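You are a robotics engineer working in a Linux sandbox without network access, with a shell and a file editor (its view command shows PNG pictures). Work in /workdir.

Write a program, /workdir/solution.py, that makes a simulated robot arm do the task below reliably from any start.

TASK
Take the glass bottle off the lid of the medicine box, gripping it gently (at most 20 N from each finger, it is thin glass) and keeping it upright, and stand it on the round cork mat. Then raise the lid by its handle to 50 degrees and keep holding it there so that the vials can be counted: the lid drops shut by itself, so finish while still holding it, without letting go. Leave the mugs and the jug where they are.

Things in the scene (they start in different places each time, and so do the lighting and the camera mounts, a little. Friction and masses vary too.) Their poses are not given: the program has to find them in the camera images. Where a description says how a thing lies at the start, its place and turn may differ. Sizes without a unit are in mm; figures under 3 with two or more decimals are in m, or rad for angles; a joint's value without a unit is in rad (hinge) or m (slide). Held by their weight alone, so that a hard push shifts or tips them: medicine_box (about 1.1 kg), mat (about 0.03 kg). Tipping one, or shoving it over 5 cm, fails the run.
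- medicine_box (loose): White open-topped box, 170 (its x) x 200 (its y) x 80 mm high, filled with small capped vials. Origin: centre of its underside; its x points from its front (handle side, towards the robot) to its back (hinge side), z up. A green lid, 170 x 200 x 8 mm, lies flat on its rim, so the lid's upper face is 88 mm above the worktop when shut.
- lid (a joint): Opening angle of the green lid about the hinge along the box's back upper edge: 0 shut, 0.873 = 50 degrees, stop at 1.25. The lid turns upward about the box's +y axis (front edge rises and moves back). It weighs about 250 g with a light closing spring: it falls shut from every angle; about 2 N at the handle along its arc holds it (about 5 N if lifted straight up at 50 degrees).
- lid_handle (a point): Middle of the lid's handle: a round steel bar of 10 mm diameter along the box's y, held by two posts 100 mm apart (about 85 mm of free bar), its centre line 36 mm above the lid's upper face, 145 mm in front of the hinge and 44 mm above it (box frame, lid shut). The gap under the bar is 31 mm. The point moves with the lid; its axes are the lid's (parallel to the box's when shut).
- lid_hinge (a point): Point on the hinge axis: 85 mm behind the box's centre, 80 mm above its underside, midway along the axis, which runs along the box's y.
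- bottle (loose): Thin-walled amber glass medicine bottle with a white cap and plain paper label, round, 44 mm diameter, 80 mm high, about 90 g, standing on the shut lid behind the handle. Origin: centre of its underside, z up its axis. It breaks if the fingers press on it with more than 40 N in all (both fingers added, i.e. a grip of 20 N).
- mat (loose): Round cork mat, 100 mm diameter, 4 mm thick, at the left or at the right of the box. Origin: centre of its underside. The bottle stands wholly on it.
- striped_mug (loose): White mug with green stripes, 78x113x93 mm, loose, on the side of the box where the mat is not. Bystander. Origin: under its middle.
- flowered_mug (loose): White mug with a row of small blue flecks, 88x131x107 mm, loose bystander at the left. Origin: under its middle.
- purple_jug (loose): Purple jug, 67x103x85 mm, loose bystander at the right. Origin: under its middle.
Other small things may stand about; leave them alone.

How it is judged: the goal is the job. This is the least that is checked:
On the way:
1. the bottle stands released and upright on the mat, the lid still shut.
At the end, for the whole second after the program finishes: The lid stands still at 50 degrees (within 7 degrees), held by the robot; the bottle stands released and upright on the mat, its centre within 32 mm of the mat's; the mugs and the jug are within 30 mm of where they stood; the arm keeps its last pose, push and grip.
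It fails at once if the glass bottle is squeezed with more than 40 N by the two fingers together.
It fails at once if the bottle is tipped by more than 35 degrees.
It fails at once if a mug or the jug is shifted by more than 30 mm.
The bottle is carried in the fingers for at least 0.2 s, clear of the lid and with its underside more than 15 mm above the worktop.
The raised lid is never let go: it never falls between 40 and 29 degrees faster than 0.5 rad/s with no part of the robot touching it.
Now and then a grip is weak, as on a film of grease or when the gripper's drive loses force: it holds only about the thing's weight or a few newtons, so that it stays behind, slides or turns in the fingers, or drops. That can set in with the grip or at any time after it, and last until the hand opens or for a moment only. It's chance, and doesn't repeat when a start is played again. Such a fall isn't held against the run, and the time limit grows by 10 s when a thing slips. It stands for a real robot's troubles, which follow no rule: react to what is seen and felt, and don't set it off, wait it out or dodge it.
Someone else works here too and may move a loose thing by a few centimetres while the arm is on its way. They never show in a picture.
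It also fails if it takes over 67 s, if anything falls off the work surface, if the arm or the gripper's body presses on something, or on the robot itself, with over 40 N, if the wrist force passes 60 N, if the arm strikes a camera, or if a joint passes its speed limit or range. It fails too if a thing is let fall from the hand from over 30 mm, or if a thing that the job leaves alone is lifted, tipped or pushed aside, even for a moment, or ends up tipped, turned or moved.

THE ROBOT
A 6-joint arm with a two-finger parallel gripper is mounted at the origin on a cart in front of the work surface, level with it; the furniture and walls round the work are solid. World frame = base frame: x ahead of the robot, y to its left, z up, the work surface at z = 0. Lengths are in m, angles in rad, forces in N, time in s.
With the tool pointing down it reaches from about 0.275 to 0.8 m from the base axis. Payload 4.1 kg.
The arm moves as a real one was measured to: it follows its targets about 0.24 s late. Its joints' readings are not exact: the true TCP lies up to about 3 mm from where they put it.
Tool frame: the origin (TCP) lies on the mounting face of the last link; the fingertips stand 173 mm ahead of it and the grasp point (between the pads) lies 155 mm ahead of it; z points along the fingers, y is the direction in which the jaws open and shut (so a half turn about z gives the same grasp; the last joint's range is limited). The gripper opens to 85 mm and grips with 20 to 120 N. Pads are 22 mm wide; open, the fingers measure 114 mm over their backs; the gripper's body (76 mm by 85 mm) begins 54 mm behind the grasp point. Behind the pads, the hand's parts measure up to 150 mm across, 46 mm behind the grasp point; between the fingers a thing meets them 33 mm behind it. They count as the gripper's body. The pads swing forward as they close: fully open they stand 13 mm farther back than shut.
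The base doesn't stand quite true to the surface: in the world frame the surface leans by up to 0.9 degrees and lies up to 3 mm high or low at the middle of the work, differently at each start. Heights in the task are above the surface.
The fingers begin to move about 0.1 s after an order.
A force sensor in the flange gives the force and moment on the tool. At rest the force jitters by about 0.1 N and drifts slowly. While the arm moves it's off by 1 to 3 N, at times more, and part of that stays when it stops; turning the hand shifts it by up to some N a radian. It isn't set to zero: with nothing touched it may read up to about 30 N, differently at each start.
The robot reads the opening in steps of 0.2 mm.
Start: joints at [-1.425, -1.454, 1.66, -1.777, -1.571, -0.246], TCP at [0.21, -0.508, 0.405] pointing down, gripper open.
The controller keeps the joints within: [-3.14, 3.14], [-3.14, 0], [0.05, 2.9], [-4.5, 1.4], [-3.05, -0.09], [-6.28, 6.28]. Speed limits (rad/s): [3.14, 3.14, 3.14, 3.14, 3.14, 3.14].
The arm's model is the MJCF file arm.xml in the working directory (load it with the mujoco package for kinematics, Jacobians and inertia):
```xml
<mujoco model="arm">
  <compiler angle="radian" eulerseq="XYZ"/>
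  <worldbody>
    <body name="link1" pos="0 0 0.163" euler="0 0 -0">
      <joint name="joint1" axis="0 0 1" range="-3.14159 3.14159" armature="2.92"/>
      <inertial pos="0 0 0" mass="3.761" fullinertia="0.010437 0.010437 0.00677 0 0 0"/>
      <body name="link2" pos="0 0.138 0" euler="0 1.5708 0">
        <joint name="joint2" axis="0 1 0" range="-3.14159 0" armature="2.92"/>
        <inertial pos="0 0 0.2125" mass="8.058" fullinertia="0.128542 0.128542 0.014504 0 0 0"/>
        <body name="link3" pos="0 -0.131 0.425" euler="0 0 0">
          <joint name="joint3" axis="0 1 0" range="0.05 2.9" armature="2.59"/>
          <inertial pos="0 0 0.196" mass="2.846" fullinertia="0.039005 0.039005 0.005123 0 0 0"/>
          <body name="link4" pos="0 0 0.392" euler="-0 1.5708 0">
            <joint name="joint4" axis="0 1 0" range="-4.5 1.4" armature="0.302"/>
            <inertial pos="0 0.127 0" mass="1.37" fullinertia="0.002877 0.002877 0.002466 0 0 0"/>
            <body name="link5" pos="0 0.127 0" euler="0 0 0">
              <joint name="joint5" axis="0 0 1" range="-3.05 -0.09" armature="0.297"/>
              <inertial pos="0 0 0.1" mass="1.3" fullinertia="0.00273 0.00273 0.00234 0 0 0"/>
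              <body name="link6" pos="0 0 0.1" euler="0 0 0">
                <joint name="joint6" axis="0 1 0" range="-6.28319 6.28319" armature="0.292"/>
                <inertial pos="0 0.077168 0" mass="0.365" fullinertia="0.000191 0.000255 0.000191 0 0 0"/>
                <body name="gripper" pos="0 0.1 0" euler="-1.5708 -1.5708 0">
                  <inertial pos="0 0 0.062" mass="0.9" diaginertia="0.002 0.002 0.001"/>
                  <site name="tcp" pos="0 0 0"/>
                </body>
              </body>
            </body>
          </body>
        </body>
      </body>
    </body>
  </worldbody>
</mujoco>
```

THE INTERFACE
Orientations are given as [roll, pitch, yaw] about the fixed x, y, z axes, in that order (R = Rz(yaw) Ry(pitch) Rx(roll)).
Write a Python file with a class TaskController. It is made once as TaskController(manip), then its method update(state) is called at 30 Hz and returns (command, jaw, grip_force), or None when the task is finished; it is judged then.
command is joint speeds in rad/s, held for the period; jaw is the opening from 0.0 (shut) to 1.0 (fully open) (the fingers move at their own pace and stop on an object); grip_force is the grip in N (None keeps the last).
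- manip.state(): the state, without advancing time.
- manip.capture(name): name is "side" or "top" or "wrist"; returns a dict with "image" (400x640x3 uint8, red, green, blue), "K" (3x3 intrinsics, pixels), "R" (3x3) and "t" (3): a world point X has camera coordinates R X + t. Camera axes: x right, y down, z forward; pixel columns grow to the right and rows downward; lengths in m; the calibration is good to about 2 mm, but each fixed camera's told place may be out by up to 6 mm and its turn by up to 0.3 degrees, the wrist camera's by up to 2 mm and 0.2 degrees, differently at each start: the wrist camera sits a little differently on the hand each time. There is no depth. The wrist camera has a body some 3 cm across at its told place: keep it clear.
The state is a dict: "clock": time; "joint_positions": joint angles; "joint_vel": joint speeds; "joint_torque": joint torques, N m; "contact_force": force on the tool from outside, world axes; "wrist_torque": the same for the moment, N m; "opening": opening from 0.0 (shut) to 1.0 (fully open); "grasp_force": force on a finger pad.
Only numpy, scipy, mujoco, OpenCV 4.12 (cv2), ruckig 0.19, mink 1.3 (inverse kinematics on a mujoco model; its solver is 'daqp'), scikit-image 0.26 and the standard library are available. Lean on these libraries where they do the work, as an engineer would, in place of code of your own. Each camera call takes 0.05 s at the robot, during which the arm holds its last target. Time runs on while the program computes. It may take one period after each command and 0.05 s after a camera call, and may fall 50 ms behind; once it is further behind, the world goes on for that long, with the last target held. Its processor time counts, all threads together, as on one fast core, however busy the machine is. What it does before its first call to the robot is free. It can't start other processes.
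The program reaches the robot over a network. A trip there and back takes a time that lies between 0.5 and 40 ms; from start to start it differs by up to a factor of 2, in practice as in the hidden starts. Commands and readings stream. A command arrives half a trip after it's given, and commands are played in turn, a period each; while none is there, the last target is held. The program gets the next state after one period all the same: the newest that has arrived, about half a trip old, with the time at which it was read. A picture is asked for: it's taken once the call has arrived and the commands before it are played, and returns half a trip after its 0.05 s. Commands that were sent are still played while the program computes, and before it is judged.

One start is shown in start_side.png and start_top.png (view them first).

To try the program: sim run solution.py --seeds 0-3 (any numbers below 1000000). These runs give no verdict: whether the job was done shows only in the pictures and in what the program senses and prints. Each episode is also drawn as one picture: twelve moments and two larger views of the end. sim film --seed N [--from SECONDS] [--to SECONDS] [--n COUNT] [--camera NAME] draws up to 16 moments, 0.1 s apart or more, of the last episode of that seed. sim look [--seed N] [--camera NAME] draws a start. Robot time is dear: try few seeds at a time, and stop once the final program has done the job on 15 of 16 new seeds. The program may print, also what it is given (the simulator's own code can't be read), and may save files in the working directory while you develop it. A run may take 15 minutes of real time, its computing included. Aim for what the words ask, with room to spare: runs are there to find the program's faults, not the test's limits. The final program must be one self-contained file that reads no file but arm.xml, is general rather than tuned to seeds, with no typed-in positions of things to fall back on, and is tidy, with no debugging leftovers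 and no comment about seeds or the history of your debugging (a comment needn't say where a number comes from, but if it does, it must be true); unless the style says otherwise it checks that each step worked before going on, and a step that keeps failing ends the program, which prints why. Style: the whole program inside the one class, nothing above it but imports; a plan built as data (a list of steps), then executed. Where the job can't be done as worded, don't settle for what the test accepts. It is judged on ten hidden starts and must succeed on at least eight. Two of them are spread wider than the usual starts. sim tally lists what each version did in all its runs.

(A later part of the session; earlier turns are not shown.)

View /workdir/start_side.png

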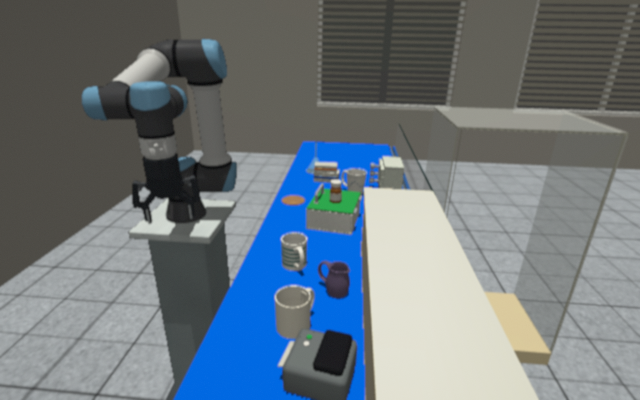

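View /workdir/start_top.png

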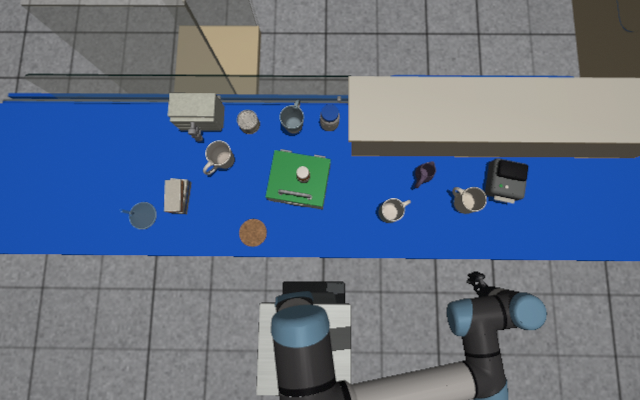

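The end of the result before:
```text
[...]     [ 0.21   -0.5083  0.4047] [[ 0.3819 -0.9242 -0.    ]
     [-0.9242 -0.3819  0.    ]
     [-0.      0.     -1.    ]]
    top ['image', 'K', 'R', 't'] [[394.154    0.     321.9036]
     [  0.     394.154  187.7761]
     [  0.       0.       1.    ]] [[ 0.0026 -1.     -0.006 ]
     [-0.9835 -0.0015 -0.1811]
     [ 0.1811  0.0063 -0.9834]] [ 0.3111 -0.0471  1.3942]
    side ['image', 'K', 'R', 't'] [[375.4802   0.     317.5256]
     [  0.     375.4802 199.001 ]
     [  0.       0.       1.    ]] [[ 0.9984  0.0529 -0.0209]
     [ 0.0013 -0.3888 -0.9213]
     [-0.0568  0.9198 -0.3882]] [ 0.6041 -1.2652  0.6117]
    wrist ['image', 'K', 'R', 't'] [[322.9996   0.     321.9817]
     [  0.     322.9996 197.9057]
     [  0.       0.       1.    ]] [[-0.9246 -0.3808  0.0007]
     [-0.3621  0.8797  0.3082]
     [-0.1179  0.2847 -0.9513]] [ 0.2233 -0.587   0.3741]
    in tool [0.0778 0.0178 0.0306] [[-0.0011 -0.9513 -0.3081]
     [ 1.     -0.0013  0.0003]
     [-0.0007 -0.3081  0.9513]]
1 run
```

```bash
cd /workdir; python -c "
import cv2,numpy as np,pickle
d=pickle.load(open('dev/probe.pkl','rb'))
cv2.imwrite('dev/m.png',np.vstack([cv2.resize(d[n]['image'][:,:,::-1],None,fx=2,fy=2,interpolation=cv2.INTER_CUBIC) for n in ('top','side')]))"
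```

View /workdir/dev/m.png

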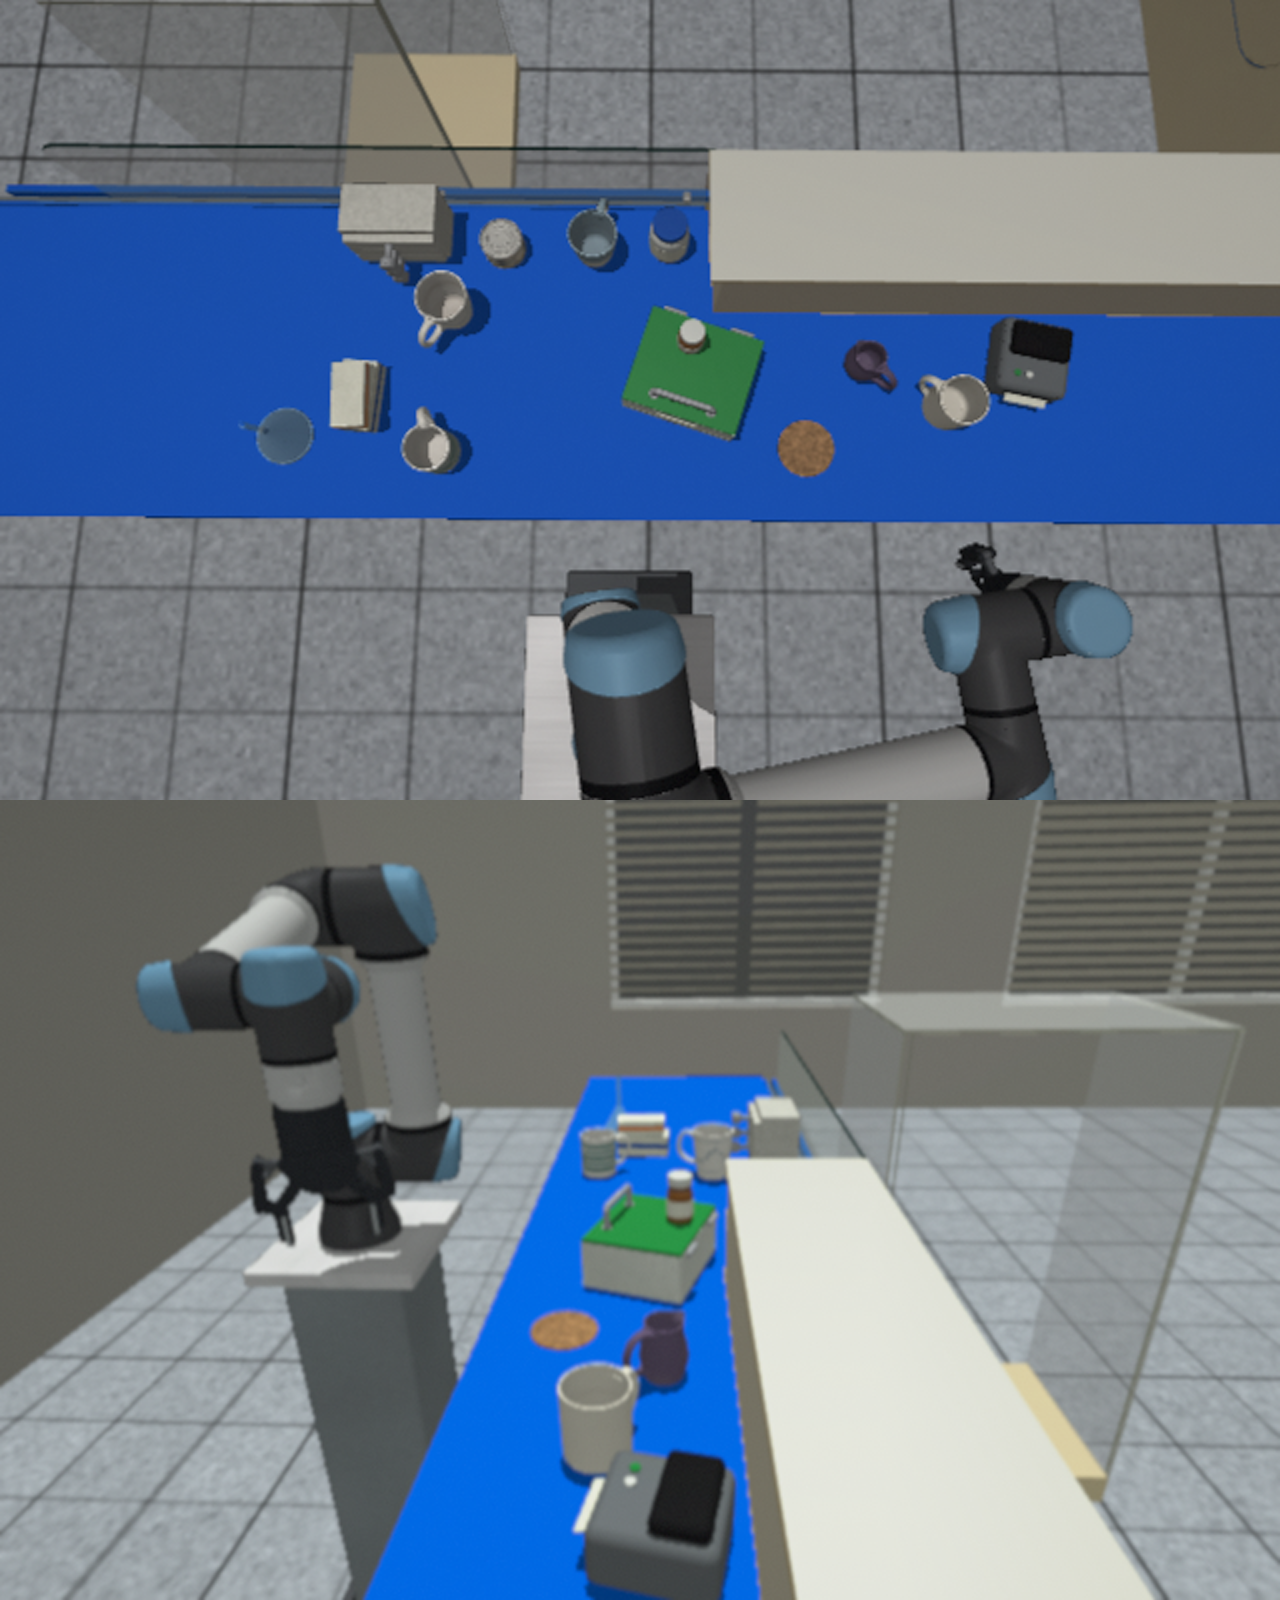

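```bash
cd /workdir; python -c "
import cv2,numpy as np,pickle
np.set_printoptions(precision=3,suppress=True)
d=pickle.load(open('dev/probe.pkl','rb'))
P=[d[n]['K']@np.c_[d[n]['R'],d[n]['t']] for n in ('top','side')]
for n,a,b in [('shelf front',(709,281),(727,360)),('shelf back',(709,150),(867,358)),('cap',(692,333),(679,376)),('mat',(806,448),(564,530)),('glass',(45,146),(783,230))]:
    X=cv2.triangulatePoints(P[0],P[1],np.array(a)/2.-.25,np.array(b)/2.-.25);print(n,(X[:3]/X[3]).T)
"
```

```text
shelf front [[ 0.682 -0.141  0.204]]
shelf back [[ 0.899 -0.143  0.208]]
cap [[ 0.606 -0.115  0.167]]
mat [[ 0.437 -0.324  0.003]]
glass [[0.905 0.933 0.211]]
```

```bash
cd /workdir; cat > dev/probe2.py <<'E'
import numpy as np, mujoco, pickle, time, cv2, mink, ruckig, os
class TaskController:
    DT=1/30
    def __init__(s, manip):
        s.manip=manip
        s.model=mujoco.MjModel.from_xml_path('arm.xml')
        s.cfg=mink.Configuration(s.model); s.data=mujoco.MjData(s.model)
        s.task=mink.FrameTask('tcp','site',1.,.3)
        s.st=manip.state(); s.cfg.update(s.st['joint_positions'])
        T=s.cfg.get_transform_frame_to_world('tcp','site');R=T.rotation().as_matrix()
        s.pose=np.r_[T.translation()+.155*R[:,2],np.arctan2(R[1,0],R[0,0])]
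        s.jaw=1.;s.log=[];s.pics=[];s.gen=s.run();s.tag=''
    def update(s,st):
        s.st=st
        try: v=next(s.gen)
        except StopIteration:
            pickle.dump((s.log,s.pics),open(f'dev/p2_{len([f for f in os.listdir("dev") if f.startswith("p2_")])}.pkl','wb'));return None
        s.log.append(dict(st,q=s.cfg.q.copy(),pose=s.pose.copy(),jaw=s.jaw,tag=s.tag))
        return v,s.jaw,20.
    def goto(s,pose):
        c,n=np.cos(pose[3]),np.sin(pose[3]);R=np.array([[c,n,0],[n,-c,0],[0,0,-1]])
        s.task.set_target(mink.SE3.from_rotation_and_translation(mink.SO3.from_matrix(R),pose[:3]+[0,0,.155]))
        q=s.cfg.q.copy()
        for _ in range(2): s.cfg.integrate_inplace(mink.solve_ik(s.cfg,[s.task],s.DT,'daqp',1e-9),s.DT)
        s.pose=np.array(pose);return (s.cfg.q-q)/s.DT
    def move(s,goal,v=.3):
        i=ruckig.InputParameter(4);i.current_position=s.pose;i.target_position=goal
        i.max_velocity=[v,v,v,1.6];i.max_acceleration=[.8,.8,.8,4];i.max_jerk=[5,5,5,25];i.synchronization=ruckig.Synchronization.Phase
        t=ruckig.Trajectory(4);ruckig.Ruckig(4).calculate(i,t)
        for k in range(1,int(t.duration/s.DT)+2): yield s.goto(np.array(t.at_time(min(k*s.DT,t.duration))[0]))
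    def wait(s,t):
        for _ in range(int(t/s.DT)): yield np.zeros(6)
    def pic(s,names=('wrist',)):
        yield from s.wait(.7)
        for n in names: s.pics.append((s.tag,n,s.manip.capture(n),s.st))
    def onz(s,c,uv,z):
        o=-c['R'].T@c['t'];d=np.c_[uv,np.ones(len(uv))]@np.linalg.inv(c['K']).T@c['R'];return o+d*((z-o[2])/d[:,2:])
    def run(s):
        c=s.manip.capture('top');s.pics.append(('start','top',c,s.st))
        h=cv2.cvtColor(c['image'],cv2.COLOR_RGB2HSV)
        def blob(m):
            n,l,stt,ce=cv2.connectedComponentsWithStats(m);return l==1+np.argmax(stt[1:,4])
        g=blob(cv2.inRange(h,(45,90,40),(85,255,255)))
        (x,y),(w,hh),a=cv2.minAreaRect((s.onz(c,np.argwhere(g)[:,::-1],.088)[:,:2]*1000).astype('f4'))
        yaw=np.radians((a+45)%90-45);box=np.array([x,y])/1000
        m=cv2.inRange(h,(5,90,70),(25,255,255));m[:150]=0;m[260:]=0
        mat=s.onz(c,np.argwhere(blob(m))[:,::-1],.004).mean(0)
        hull=cv2.fillConvexPoly(np.zeros(g.shape,'u1'),cv2.convexHull(np.argwhere(g)[:,::-1].astype('i4')),1)
        wm=cv2.morphologyEx(cv2.inRange(h,(0,0,120),(180,50,255))*hull,cv2.MORPH_OPEN,np.ones((6,6)))
        b=s.onz(c,np.argwhere(blob(wm))[:,::-1],.168).mean(0)
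        print(box,yaw,mat,b)
        Y=-np.pi
        s.tag='hover';yield from s.move(np.r_[b[:2],.24,Y]);yield from s.pic(('wrist','top','side'))
        s.tag='near';yield from s.move(np.r_[b[:2],.19,Y]);yield from s.pic()
        s.tag='at';yield from s.move(np.r_[b[:2],.140,Y],.08);yield from s.pic()
        s.tag='close'
        for j in np.r_[np.linspace(1,.65,12),np.linspace(.65,.42,60)]:
            s.jaw=j;yield np.zeros(6)
        yield from s.pic(('wrist','side'))
        s.tag='lift';yield from s.move(np.r_[b[:2],.22,Y],.1);yield from s.pic()
        s.tag='carry';yield from s.move(np.r_[mat[:2],.22,Y]);yield from s.pic(('wrist','top'))
        s.tag='low';yield from s.move(np.r_[mat[:2],.075,Y],.15);yield from s.pic()
        s.tag='touch';f0=s.st['contact_force'][2]
        while s.st['contact_force'][2]-f0<2.5 and s.pose[2]>.045: yield s.goto(s.pose-[0,0,.008*s.DT,0])
        yield from s.wait(.6)
        s.tag='open';s.jaw=1.;yield from s.pic()
        s.tag='up';yield from s.move(np.r_[mat[:2],.2,Y],.15);yield from s.pic()
        hd=box-.06*np.array([np.cos(yaw),np.sin(yaw)]);Y=yaw-np.pi/2
        s.tag='handle';yield from s.move(np.r_[hd,.22,Y]);yield from s.pic()
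        s.jaw=.5
        s.tag='handle2';yield from s.move(np.r_[hd,.16,Y]);yield from s.pic()
E
sim run dev/probe2.py --seeds 0
```

```text
seed 0: ran (26.22 s)
  peaks (forces smoothed over 0.04 s; joint_speed as a share of its limit): {'wrist_N': 26.17, 'joint_speed': 0.73}
  printed:
    [ 0.56322668 -0.12138258] -0.32255581280183565 [ 0.43813867 -0.32257385  0.004     ] [ 0.60747214 -0.11888428  0.168     ]
seed 0 drawn, picture: /workdir/pics/film_2_0.png
1 run
```

```bash
cd /workdir; python -c "import matplotlib" ; python -c "
import cv2,numpy as np,pickle
np.set_printoptions(precision=4,suppress=True,linewidth=200)
log,pics=pickle.load(open('dev/p2_0.pkl','rb'))
ims=[cv2.putText(p[2]['image'][:,:,::-1].copy(),p[0],(5,20),0,.7,(0,0,255),2) for p in pics[1:]]
while len(ims)%3: ims.append(ims[0]*0)
cv2.imwrite('dev/m.png',np.vstack([np.hstack(ims[i:i+3]) for i in range(0,len(ims),3)]))
for i,l in enumerate(log):
    if l['tag'] in('close','touch') and i%2==0 or i%10==0: print(l['tag'],round(l['clock'],2),round(l['jaw'],3),round(l['opening']*85,1),round(l['grasp_force'],1),l['contact_force'].round(1),l['pose'][2].round(4),(l['q']-l['joint_positions']))
"
```

View /workdir/dev/m.png

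```text
hover 0.0 1.0 84.9 0.0 [  6.8  13.  -21.7] 0.2497 [ 0.0001 -0.0001  0.0001 -0.      0.      0.0002]
hover 0.38 1.0 84.9 0.0 [  5.   12.5 -20.9] 0.2489 [ 0.0657 -0.0326  0.0378 -0.0053  0.0001  0.2107]
hover 0.72 1.0 84.9 0.0 [  6.4  10.6 -22. ] 0.2465 [ 0.1836 -0.0377  0.0442 -0.0066  0.0001  0.5379]
hover 1.05 1.0 84.9 0.0 [ 11.   10.4 -21.3] 0.2441 [ 0.2137  0.0252 -0.0213 -0.0038  0.      0.5961]
hover 1.38 1.0 84.9 0.0 [ 13.5   9.4 -21.5] 0.2417 [ 0.2037  0.0889 -0.0957  0.0069  0.      0.5877]
hover 1.72 1.0 84.9 0.0 [ 13.6   6.3 -22.2] 0.2401 [ 0.1091  0.0771 -0.093   0.0159 -0.0001  0.3413]
hover 2.05 1.0 84.9 0.0 [ 12.8   2.4 -21.9] 0.24 [ 0.0121  0.0095 -0.0118  0.0023 -0.0001  0.0403]
hover 2.38 1.0 84.9 0.0 [ 11.    1.7 -22.4] 0.24 [ 0.0007  0.0006 -0.0007  0.0002 -0.      0.0025]
near 2.88 1.0 84.9 0.0 [ 11.3   1.6 -22.1] 0.238 [ 0.      0.0009  0.0039 -0.0048  0.      0.    ]
near 3.22 1.0 84.9 0.0 [ 11.1   1.1 -20.5] 0.1985 [-0.      0.018   0.055  -0.0723  0.     -0.    ]
near 3.55 1.0 84.9 0.0 [ 11.6   1.5 -22.7] 0.19 [ 0.      0.0042  0.0116 -0.0162  0.     -0.    ]
near 3.88 1.0 84.9 0.0 [ 11.5   1.7 -21.8] 0.19 [ 0.      0.0003  0.0008 -0.0011  0.     -0.    ]
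at 4.27 1.0 84.9 0.0 [ 11.3   2.1 -21.6] 0.1898 [-0.      0.0002  0.0005 -0.0006  0.     -0.    ]
at 4.6 1.0 84.9 0.0 [ 11.8   2.3 -21.4] 0.1681 [-0.      0.0136  0.0271 -0.0404  0.     -0.    ]
at 4.93 1.0 84.9 0.0 [ 12.    2.9 -21.5] 0.1425 [ 0.      0.0179  0.0289 -0.0467  0.     -0.    ]
at 5.27 1.0 84.9 0.0 [ 11.8   1.3 -21.8] 0.14 [-0.      0.0026  0.0041 -0.007   0.     -0.    ]
at 5.6 1.0 84.9 0.0 [ 11.2   1.7 -21.8] 0.14 [-0.      0.0002  0.0003 -0.0005 -0.     -0.    ]
close 5.92 0.968 84.9 0.0 [ 11.6   2.  -21.7] 0.14 [ 0.  0.  0. -0. -0. -0.]
close 5.99 0.905 84.9 0.0 [ 11.5   2.2 -22. ] 0.14 [-0. -0.  0. -0.  0. -0.]
close 6.06 0.841 82.8 0.0 [ 11.5   1.9 -21.8] 0.14 [-0.  0.  0. -0. -0. -0.]
close 6.12 0.777 77.3 0.0 [ 11.5   1.9 -21.9] 0.14 [-0.  0.  0. -0.  0. -0.]
close 6.19 0.714 72.0 0.0 [ 11.5   1.9 -22.2] 0.14 [-0.  0.  0. -0. -0. -0.]
close 6.26 0.65 66.5 0.0 [ 11.5   1.9 -21.9] 0.14 [-0. -0.  0.  0.  0. -0.]
close 6.33 0.646 61.2 0.0 [ 11.5   1.7 -21.8] 0.14 [-0. -0.  0.  0. -0. -0.]
close 6.39 0.638 55.7 0.0 [ 11.5   1.7 -21.8] 0.14 [-0.  0.  0. -0.  0. -0.]
close 6.46 0.631 55.0 0.0 [ 11.5   1.8 -21.9] 0.14 [ 0. -0.  0.  0.  0. -0.]
close 6.53 0.623 54.4 0.0 [ 11.4   2.  -22. ] 0.14 [ 0.  0.  0. -0.  0. -0.]
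close 6.59 0.615 53.7 0.0 [ 11.6   2.1 -21.9] 0.14 [ 0. -0.  0. -0.  0. -0.]
close 6.66 0.607 53.0 0.0 [ 11.5   2.  -21.7] 0.14 [ 0. -0.  0. -0.  0. -0.]
close 6.72 0.599 52.4 0.0 [ 11.7   1.8 -21.7] 0.14 [ 0.  0.  0. -0.  0. -0.]
close 6.79 0.592 51.7 0.1 [ 11.5   2.1 -21.7] 0.14 [ 0.  0.  0. -0. -0. -0.]
close 6.86 0.584 51.0 0.1 [ 11.2   2.1 -21.7] 0.14 [-0.  0.  0. -0. -0. -0.]
close 6.92 0.576 50.4 0.1 [ 11.3   2.4 -21.8] 0.14 [-0.      0.      0.      0.     -0.0001 -0.    ]
close 6.99 0.568 49.7 0.1 [ 11.6   2.2 -21.6] 0.14 [-0.      0.      0.0001 -0.     -0.     -0.    ]
close 7.06 0.56 49.0 0.1 [ 11.4   2.1 -21.8] 0.14 [-0.  0.  0.  0. -0. -0.]
close 7.12 0.553 48.4 0.1 [ 11.3   1.9 -21.7] 0.14 [-0.  0.  0. -0. -0. -0.]
close 7.19 0.545 47.7 0.1 [ 11.5   2.1 -21.5] 0.14 [-0.  0.  0. -0. -0. -0.]
close 7.26 0.537 47.0 0.1 [ 11.3   2.1 -21.7] 0.14 [-0.  0.  0. -0. -0. -0.]
close 7.33 0.529 46.4 0.1 [ 11.6   2.2 -21.7] 0.14 [-0.  0.  0. -0. -0. -0.]
close 7.39 0.521 45.7 0.1 [ 11.4   2.1 -21.6] 0.14 [-0.  0.  0. -0. -0. -0.]
close 7.46 0.514 45.0 0.1 [ 11.3   2.1 -21.6] 0.14 [-0.  0.  0. -0. -0. -0.]
close 7.53 0.506 44.4 0.1 [ 11.6   2.1 -21.8] 0.14 [-0.  0.  0.  0. -0. -0.]
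close 7.59 0.498 43.7 0.1 [ 11.6   2.1 -21.8] 0.14 [-0.  0.  0.  0. -0. -0.]
close 7.66 0.49 43.1 6.7 [ 11.5   2.5 -21. ] 0.14 [-0.      0.      0.0001  0.     -0.     -0.    ]
close 7.72 0.482 42.7 20.2 [ 11.2   2.3 -20.5] 0.14 [-0.      0.0001  0.0001  0.     -0.     -0.    ]
close 7.79 0.475 42.7 20.2 [ 11.5   2.4 -20.8] 0.14 [-0.      0.0001  0.0001  0.     -0.     -0.    ]
close 7.86 0.467 42.7 20.2 [ 11.3   2.3 -20.6] 0.14 [-0.      0.0001  0.0001  0.     -0.     -0.    ]
close 7.92 0.459 42.7 20.2 [ 11.4   2.4 -20.5] 0.14 [-0.      0.0001  0.0001  0.     -0.     -0.    ]
close 7.99 0.451 42.7 20.2 [ 11.4   2.3 -20.7] 0.14 [-0.      0.0001  0.0001  0.     -0.     -0.    ]
close 8.06 0.443 42.7 20.2 [ 11.5   2.4 -20.7] 0.14 [-0.      0.0001  0.0001  0.0001 -0.     -0.    ]
close 8.12 0.436 42.7 20.2 [ 11.4   2.4 -20.6] 0.14 [-0.      0.0001  0.0001  0.     -0.     -0.    ]
close 8.19 0.428 42.7 20.2 [ 11.5   2.5 -20.4] 0.14 [-0.      0.0001  0.0001  0.     -0.     -0.    ]
close 8.26 0.42 42.7 20.2 [ 11.8   2.4 -20.5] 0.14 [-0.      0.0001  0.0001  0.     -0.     -0.    ]
close 8.32 0.42 42.7 20.2 [ 11.5   2.1 -20.6] 0.14 [-0.      0.0001  0.0001  0.     -0.     -0.    ]
close 8.39 0.42 42.7 20.2 [ 11.3   2.2 -20.6] 0.14 [-0.      0.0001  0.0001  0.0001 -0.     -0.    ]
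close 8.46 0.42 42.7 20.2 [ 11.6   2.5 -20.6] 0.14 [-0.      0.0001  0.0001  0.     -0.     -0.    ]
close 8.53 0.42 42.7 20.2 [ 11.3   2.4 -20.6] 0.14 [-0.      0.0001  0.0001  0.     -0.     -0.    ]
close 8.59 0.42 42.7 20.2 [ 11.5   2.4 -20.6] 0.14 [-0.      0.0001  0.0001  0.     -0.     -0.    ]
close 8.66 0.42 42.7 20.2 [ 11.4   2.4 -20.8] 0.14 [-0.      0.0001  0.0001  0.     -0.     -0.    ]
close 8.72 0.42 42.7 20.2 [ 11.6   2.4 -20.6] 0.14 [-0.      0.0001  0.0001  0.0001 -0.     -0.    ]
close 8.79 0.42 42.7 20.2 [ 11.5   2.4 -20.6] 0.14 [-0.      0.0001  0.0001  0.0001 -0.     -0.    ]
close 8.86 0.42 42.7 20.2 [ 11.5   2.3 -20.7] 0.14 [-0.      0.0001  0.0001  0.0001 -0.     -0.    ]
close 8.93 0.42 42.7 20.2 [ 11.4   2.3 -20.4] 0.14 [ 0.      0.0001  0.0001  0.     -0.     -0.    ]
lift 8.99 0.42 42.7 20.2 [ 11.4   2.5 -20.5] 0.14 [-0.      0.0001  0.0001  0.0001 -0.     -0.    ]
lift 9.43 0.42 42.7 20.5 [ 11.2   2.2 -23. ] 0.1625 [ 0.     -0.0177 -0.0276  0.0446  0.     -0.    ]
lift 9.77 0.42 42.7 20.5 [ 10.9   2.5 -23. ] 0.1959 [-0.     -0.0201 -0.0417  0.0614  0.     -0.    ]
lift 10.1 0.42 42.7 20.5 [ 12.1   2.  -22.7] 0.2199 [ 0.     -0.0109 -0.0304  0.0412 -0.     -0.    ]
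lift 10.43 0.42 42.7 20.5 [ 11.6   2.1 -23.1] 0.22 [-0.     -0.001  -0.0028  0.0038  0.     -0.    ]
lift 10.77 0.42 42.7 20.5 [ 11.3   2.1 -22.8] 0.22 [-0.     -0.0001 -0.0002  0.0002  0.     -0.    ]
carry 11.15 0.42 42.7 20.5 [ 11.3   2.3 -23.4] 0.22 [-0.0207 -0.0144  0.0187 -0.0046 -0.     -0.0207]
carry 11.48 0.42 42.7 20.5 [ 12.2   3.2 -24.5] 0.22 [-0.1386 -0.0715  0.0892 -0.018  -0.0001 -0.138 ]
carry 11.82 0.42 42.7 20.5 [ 10.    0.7 -22.1] 0.22 [-0.1631 -0.0441  0.052  -0.0081  0.     -0.163 ]
carry 12.15 0.42 42.7 20.5 [ 12.2   0.9 -23.2] 0.22 [-0.042  -0.0068  0.0077 -0.0011  0.0001 -0.0427]
carry 12.48 0.42 42.7 20.5 [ 11.7   2.4 -22.6] 0.22 [-0.0029 -0.0005  0.0005 -0.0001  0.     -0.0032]
carry 12.82 0.42 42.7 20.5 [ 11.8   2.4 -23.1] 0.22 [-0.0002 -0.0001 -0.     -0.0001  0.     -0.0002]
low 13.26 0.42 42.7 20.5 [ 11.4   2.2 -22.5] 0.201 [-0.      0.0128  0.0324 -0.0451 -0.     -0.    ]
low 13.59 0.42 42.7 20.5 [ 11.7   1.9 -23.4] 0.1511 [-0.      0.0355  0.0608 -0.0963  0.     -0.    ]
low 13.93 0.42 42.7 20.5 [ 10.7   0.9 -22.3] 0.1011 [-0.      0.0485  0.0533 -0.1019 -0.     -0.    ]
low 14.26 0.42 42.7 20.5 [ 11.4   1.6 -24.1] 0.075 [ 0.      0.0252  0.0207 -0.0466  0.     -0.    ]
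low 14.59 0.42 42.7 20.5 [ 11.4   2.1 -23.2] 0.075 [-0.      0.0018  0.0015 -0.0038  0.     -0.    ]
low 14.93 0.42 42.7 20.5 [ 11.6   1.9 -22.9] 0.075 [ 0.      0.      0.     -0.0003  0.     -0.    ]
touch 15.11 0.42 42.7 20.5 [ 11.6   2.1 -23. ] 0.0745 [-0.      0.0008  0.0005 -0.0015  0.     -0.    ]
touch 15.18 0.42 42.7 20.5 [ 11.4   2.  -22.5] 0.0739 [ 0.      0.0016  0.0011 -0.0028  0.     -0.    ]
touch 15.24 0.42 42.7 20.5 [ 11.7   2.1 -22.7] 0.0734 [-0.      0.0022  0.0015 -0.0038 -0.     -0.    ]
touch 15.31 0.42 42.7 20.5 [ 11.3   1.9 -22.8] 0.0729 [-0.      0.0026  0.0018 -0.0045  0.     -0.    ]
touch 15.38 0.42 42.7 20.5 [ 11.6   1.7 -22.7] 0.0723 [-0.      0.0028  0.0019 -0.0049  0.     -0.    ]
touch 15.44 0.42 42.7 20.5 [ 11.3   1.8 -22.7] 0.0718 [-0.      0.003   0.002  -0.0052  0.     -0.    ]
touch 15.51 0.42 42.7 20.5 [ 11.2   1.7 -22.8] 0.0713 [ 0.      0.0031  0.0021 -0.0054  0.     -0.    ]
touch 15.57 0.42 42.7 20.5 [ 11.3   1.4 -22.4] 0.0707 [ 0.      0.0031  0.0021 -0.0054  0.     -0.    ]
touch 15.64 0.42 42.7 20.5 [ 12.1   1.7 -22.8] 0.0702 [-0.      0.0031  0.0021 -0.0055  0.     -0.    ]
touch 15.71 0.42 42.7 20.5 [ 12.1   2.3 -22.3] 0.0697 [-0.      0.0032  0.0021 -0.0055  0.     -0.    ]
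touch 15.78 0.42 42.7 20.5 [ 11.7   2.3 -23. ] 0.0691 [-0.      0.0032  0.0021 -0.0055  0.     -0.    ]
touch 15.84 0.42 42.7 20.5 [ 11.4   2.3 -22.9] 0.0686 [-0.      0.0032  0.0021 -0.0056  0.     -0.    ]
touch 15.91 0.42 42.7 20.5 [ 11.3   2.6 -22.9] 0.0681 [-0.      0.0032  0.0021 -0.0056  0.     -0.    ]
touch 15.97 0.42 42.7 20.5 [ 11.3   2.6 -22.8] 0.0675 [-0.      0.0032  0.0021 -0.0055  0.     -0.    ]
touch 16.04 0.42 42.7 20.5 [ 11.6   1.7 -22.5] 0.067 [-0.      0.0032  0.0021 -0.0056  0.     -0.    ]
touch 16.11 0.42 42.7 20.5 [ 11.3   2.1 -22.6] 0.0665 [-0.      0.0032  0.0021 -0.0055  0.     -0.    ]
touch 16.18 0.42 42.7 20.5 [ 11.3   2.1 -22.6] 0.0659 [-0.      0.0033  0.0021 -0.0055 -0.     -0.    ]
touch 16.24 0.42 42.7 20.5 [ 11.4   1.9 -22.5] 0.0654 [-0.      0.0032  0.0021 -0.0056 -0.     -0.    ]
touch 16.31 0.42 42.7 20.5 [ 11.2   1.5 -22.5] 0.0649 [-0.      0.0033  0.0021 -0.0056  0.     -0.    ]
touch 16.38 0.42 42.7 20.5 [ 10.8   1.6 -22.7] 0.0643 [-0.      0.0033  0.0021 -0.0056  0.     -0.    ]
touch 16.44 0.42 42.7 20.5 [ 11.    1.7 -22.8] 0.0638 [-0.      0.0033  0.0021 -0.0056 -0.     -0.    ]
touch 16.51 0.42 42.7 20.5 [ 11.6   2.3 -22.7] 0.0633 [-0.      0.0033  0.0021 -0.0056 -0.     -0.    ]
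touch 16.57 0.42 42.7 20.5 [ 11.4   2.  -22.8] 0.0627 [-0.      0.0033  0.0021 -0.0056  0.     -0.    ]
touch 16.64 0.42 42.7 20.5 [ 11.3   2.4 -22.6] 0.0622 [-0.      0.0033  0.002  -0.0056  0.     -0.    ]
touch 16.71 0.42 42.7 20.5 [ 11.3   2.5 -22.7] 0.0617 [-0.      0.0033  0.002  -0.0055 -0.     -0.    ]
touch 16.77 0.42 42.7 20.5 [ 11.2   2.1 -22.8] 0.0611 [-0.      0.0033  0.002  -0.0055  0.     -0.    ]
touch 16.84 0.42 42.7 20.5 [ 11.8   2.1 -22.8] 0.0606 [ 0.      0.0033  0.002  -0.0056  0.     -0.    ]
touch 16.91 0.42 42.7 20.5 [ 11.9   1.7 -22.6] 0.0601 [ 0.      0.0033  0.002  -0.0056 -0.     -0.    ]
touch 16.98 0.42 42.7 20.5 [ 11.2   1.7 -22.7] 0.0595 [-0.      0.0033  0.002  -0.0055  0.      0.    ]
touch 17.04 0.42 42.7 20.5 [ 11.3   1.6 -22. ] 0.059 [-0.      0.0033  0.002  -0.0055 -0.      0.    ]
touch 17.11 0.42 42.7 20.5 [ 11.4   2.2 -21.8] 0.0585 [-0.      0.0033  0.002  -0.0055 -0.     -0.    ]
touch 17.18 0.42 42.7 20.5 [ 11.3   2.1 -22.4] 0.0579 [-0.      0.0033  0.002  -0.0055  0.     -0.    ]
touch 17.24 0.42 42.7 20.5 [ 11.4   1.8 -22.5] 0.0574 [-0.      0.0033  0.002  -0.0055  0.     -0.    ]
touch 17.31 0.42 42.7 20.5 [ 11.    1.9 -22.8] 0.0569 [ 0.      0.0033  0.002  -0.0056  0.     -0.    ]
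touch 17.38 0.42 42.7 20.5 [ 11.5   1.6 -23. ] 0.0563 [-0.      0.0034  0.002  -0.0055  0.     -0.    ]
touch 17.44 0.42 42.7 20.5 [ 11.3   1.4 -23.1] 0.0558 [ 0.      0.0034  0.002  -0.0056  0.     -0.    ]
touch 17.51 0.42 42.7 20.5 [ 11.3   1.3 -23.2] 0.0553 [-0.      0.0034  0.002  -0.0055  0.     -0.    ]
touch 17.57 0.42 42.7 20.5 [ 11.    1.9 -23.3] 0.0547 [-0.      0.0034  0.002  -0.0055 -0.     -0.    ]
touch 17.64 0.42 42.7 20.5 [ 11.5   2.  -23.3] 0.0542 [-0.      0.0034  0.0019 -0.0056  0.     -0.    ]
touch 17.71 0.42 42.7 20.5 [ 10.7   1.9 -23. ] 0.0537 [-0.      0.0034  0.0019 -0.0055  0.     -0.    ]
touch 17.77 0.42 42.7 20.5 [ 11.2   2.3 -22.9] 0.0531 [-0.      0.0034  0.0019 -0.0055  0.     -0.    ]
touch 17.84 0.42 42.7 20.5 [ 11.3   2.5 -22.6] 0.0526 [ 0.      0.0034  0.0019 -0.0055  0.     -0.    ]
touch 17.91 0.42 42.7 21.4 [ 10.4   5.4 -13.3] 0.0526 [-0.0001  0.0027  0.0016 -0.004  -0.0003 -0.    ]
touch 17.98 0.42 42.7 22.0 [ 8.8  6.3 -6.5] 0.0526 [-0.0002  0.0024  0.0014 -0.0027 -0.0002 -0.    ]
touch 18.04 0.42 42.7 22.4 [ 8.4  6.8 -2.7] 0.0526 [-0.0002  0.0022  0.0012 -0.0016 -0.0002  0.    ]
touch 18.11 0.42 42.7 22.7 [7.4 8.4 0.3] 0.0526 [-0.0002  0.0021  0.0011 -0.001  -0.0002 -0.    ]
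touch 18.18 0.42 42.7 22.8 [7.5 8.  1.1] 0.0526 [-0.0002  0.0021  0.001  -0.0006 -0.0002 -0.    ]
touch 18.24 0.42 42.7 22.9 [6.9 7.9 1.8] 0.0526 [-0.0002  0.002   0.001  -0.0003 -0.0002 -0.    ]
touch 18.31 0.42 42.7 23.0 [6.7 8.5 3.1] 0.0526 [-0.0002  0.002   0.0009 -0.0001 -0.0002  0.    ]
touch 18.38 0.42 42.7 23.0 [6.9 8.3 2.9] 0.0526 [-0.0002  0.002   0.0009 -0.0001 -0.0002  0.    ]
touch 18.44 0.42 42.7 23.0 [6.9 8.6 3. ] 0.0526 [-0.0002  0.002   0.0009 -0.     -0.0002 -0.    ]
open 18.64 1.0 51.0 0.0 [ 10.8   2.5 -22. ] 0.0526 [-0.0001  0.0008  0.0002 -0.     -0.     -0.    ]
open 18.98 1.0 84.9 0.0 [ 11.    1.9 -21.9] 0.0526 [-0.  0.  0.  0.  0. -0.]
up 19.37 1.0 84.9 0.0 [ 11.1   1.9 -22.1] 0.0565 [-0.     -0.0064 -0.0036  0.0101 -0.     -0.    ]
up 19.7 1.0 84.9 0.0 [ 11.5   1.6 -23.3] 0.1015 [ 0.     -0.051  -0.0379  0.0884 -0.     -0.    ]
up 20.03 1.0 84.9 0.0 [ 11.    1.7 -22.5] 0.1515 [-0.     -0.0478 -0.0534  0.1012  0.     -0.    ]
up 20.37 1.0 84.9 0.0 [ 11.    1.1 -21.3] 0.1964 [-0.     -0.0323 -0.0554  0.0878  0.     -0.    ]
up 20.7 1.0 84.9 0.0 [ 11.8   2.1 -22.4] 0.2 [-0.     -0.0039 -0.0078  0.0123  0.     -0.    ]
up 21.03 1.0 84.9 0.0 [ 11.3   2.1 -22.2] 0.2 [ 0.     -0.0002 -0.0005  0.0008 -0.     -0.    ]
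handle 21.42 1.0 84.9 0.0 [ 11.2   2.2 -22. ] 0.2002 [ 0.0029 -0.0015  0.0013  0.0002  0.     -0.007 ]
handle 21.75 1.0 84.9 0.0 [ 11.4   3.  -21.9] 0.2048 [ 0.0734 -0.0314  0.0249  0.0063  0.0001 -0.1642]
handle 22.08 1.0 84.9 0.0 [ 13.4   3.  -20.9] 0.2133 [ 0.1355 -0.0281  0.0133  0.0148  0.     -0.2634]
handle 22.42 1.0 84.9 0.0 [ 10.9   9.1 -22.6] 0.2194 [ 0.0997 -0.0016 -0.0101  0.0117 -0.     -0.1785]
handle 22.75 1.0 84.9 0.0 [ 11.   11.  -21.2] 0.22 [ 0.0142  0.0005 -0.0022  0.0018 -0.0001 -0.0259]
handle 23.08 1.0 84.9 0.0 [ 10.7   9.9 -21.7] 0.22 [ 0.0009  0.     -0.0001  0.0001 -0.     -0.0017]
handle2 23.48 0.5 84.9 0.0 [ 10.9  10.  -21.9] 0.2198 [ 0.      0.0002  0.0005 -0.0006  0.     -0.0001]
handle2 23.81 0.5 48.9 0.0 [ 11.9  10.8 -21.2] 0.1843 [-0.      0.0244  0.0535 -0.0772  0.     -0.    ]
handle2 24.14 0.5 42.6 0.0 [ 11.1  10.9 -21.6] 0.16 [-0.      0.0151  0.0261 -0.0416 -0.     -0.    ]
handle2 24.48 0.5 42.6 0.0 [ 10.4  10.4 -21.6] 0.16 [ 0.      0.0011  0.002  -0.0033  0.     -0.    ]
handle2 24.81 0.5 42.6 0.0 [ 10.4  10.9 -21.5] 0.16 [ 0.      0.0001  0.0001 -0.0002 -0.     -0.    ]
Traceback (most recent call last):
  File "<string>", line 1, in <module>
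    import matplotlib
ModuleNotFoundError: No module named 'matplotlib'
```

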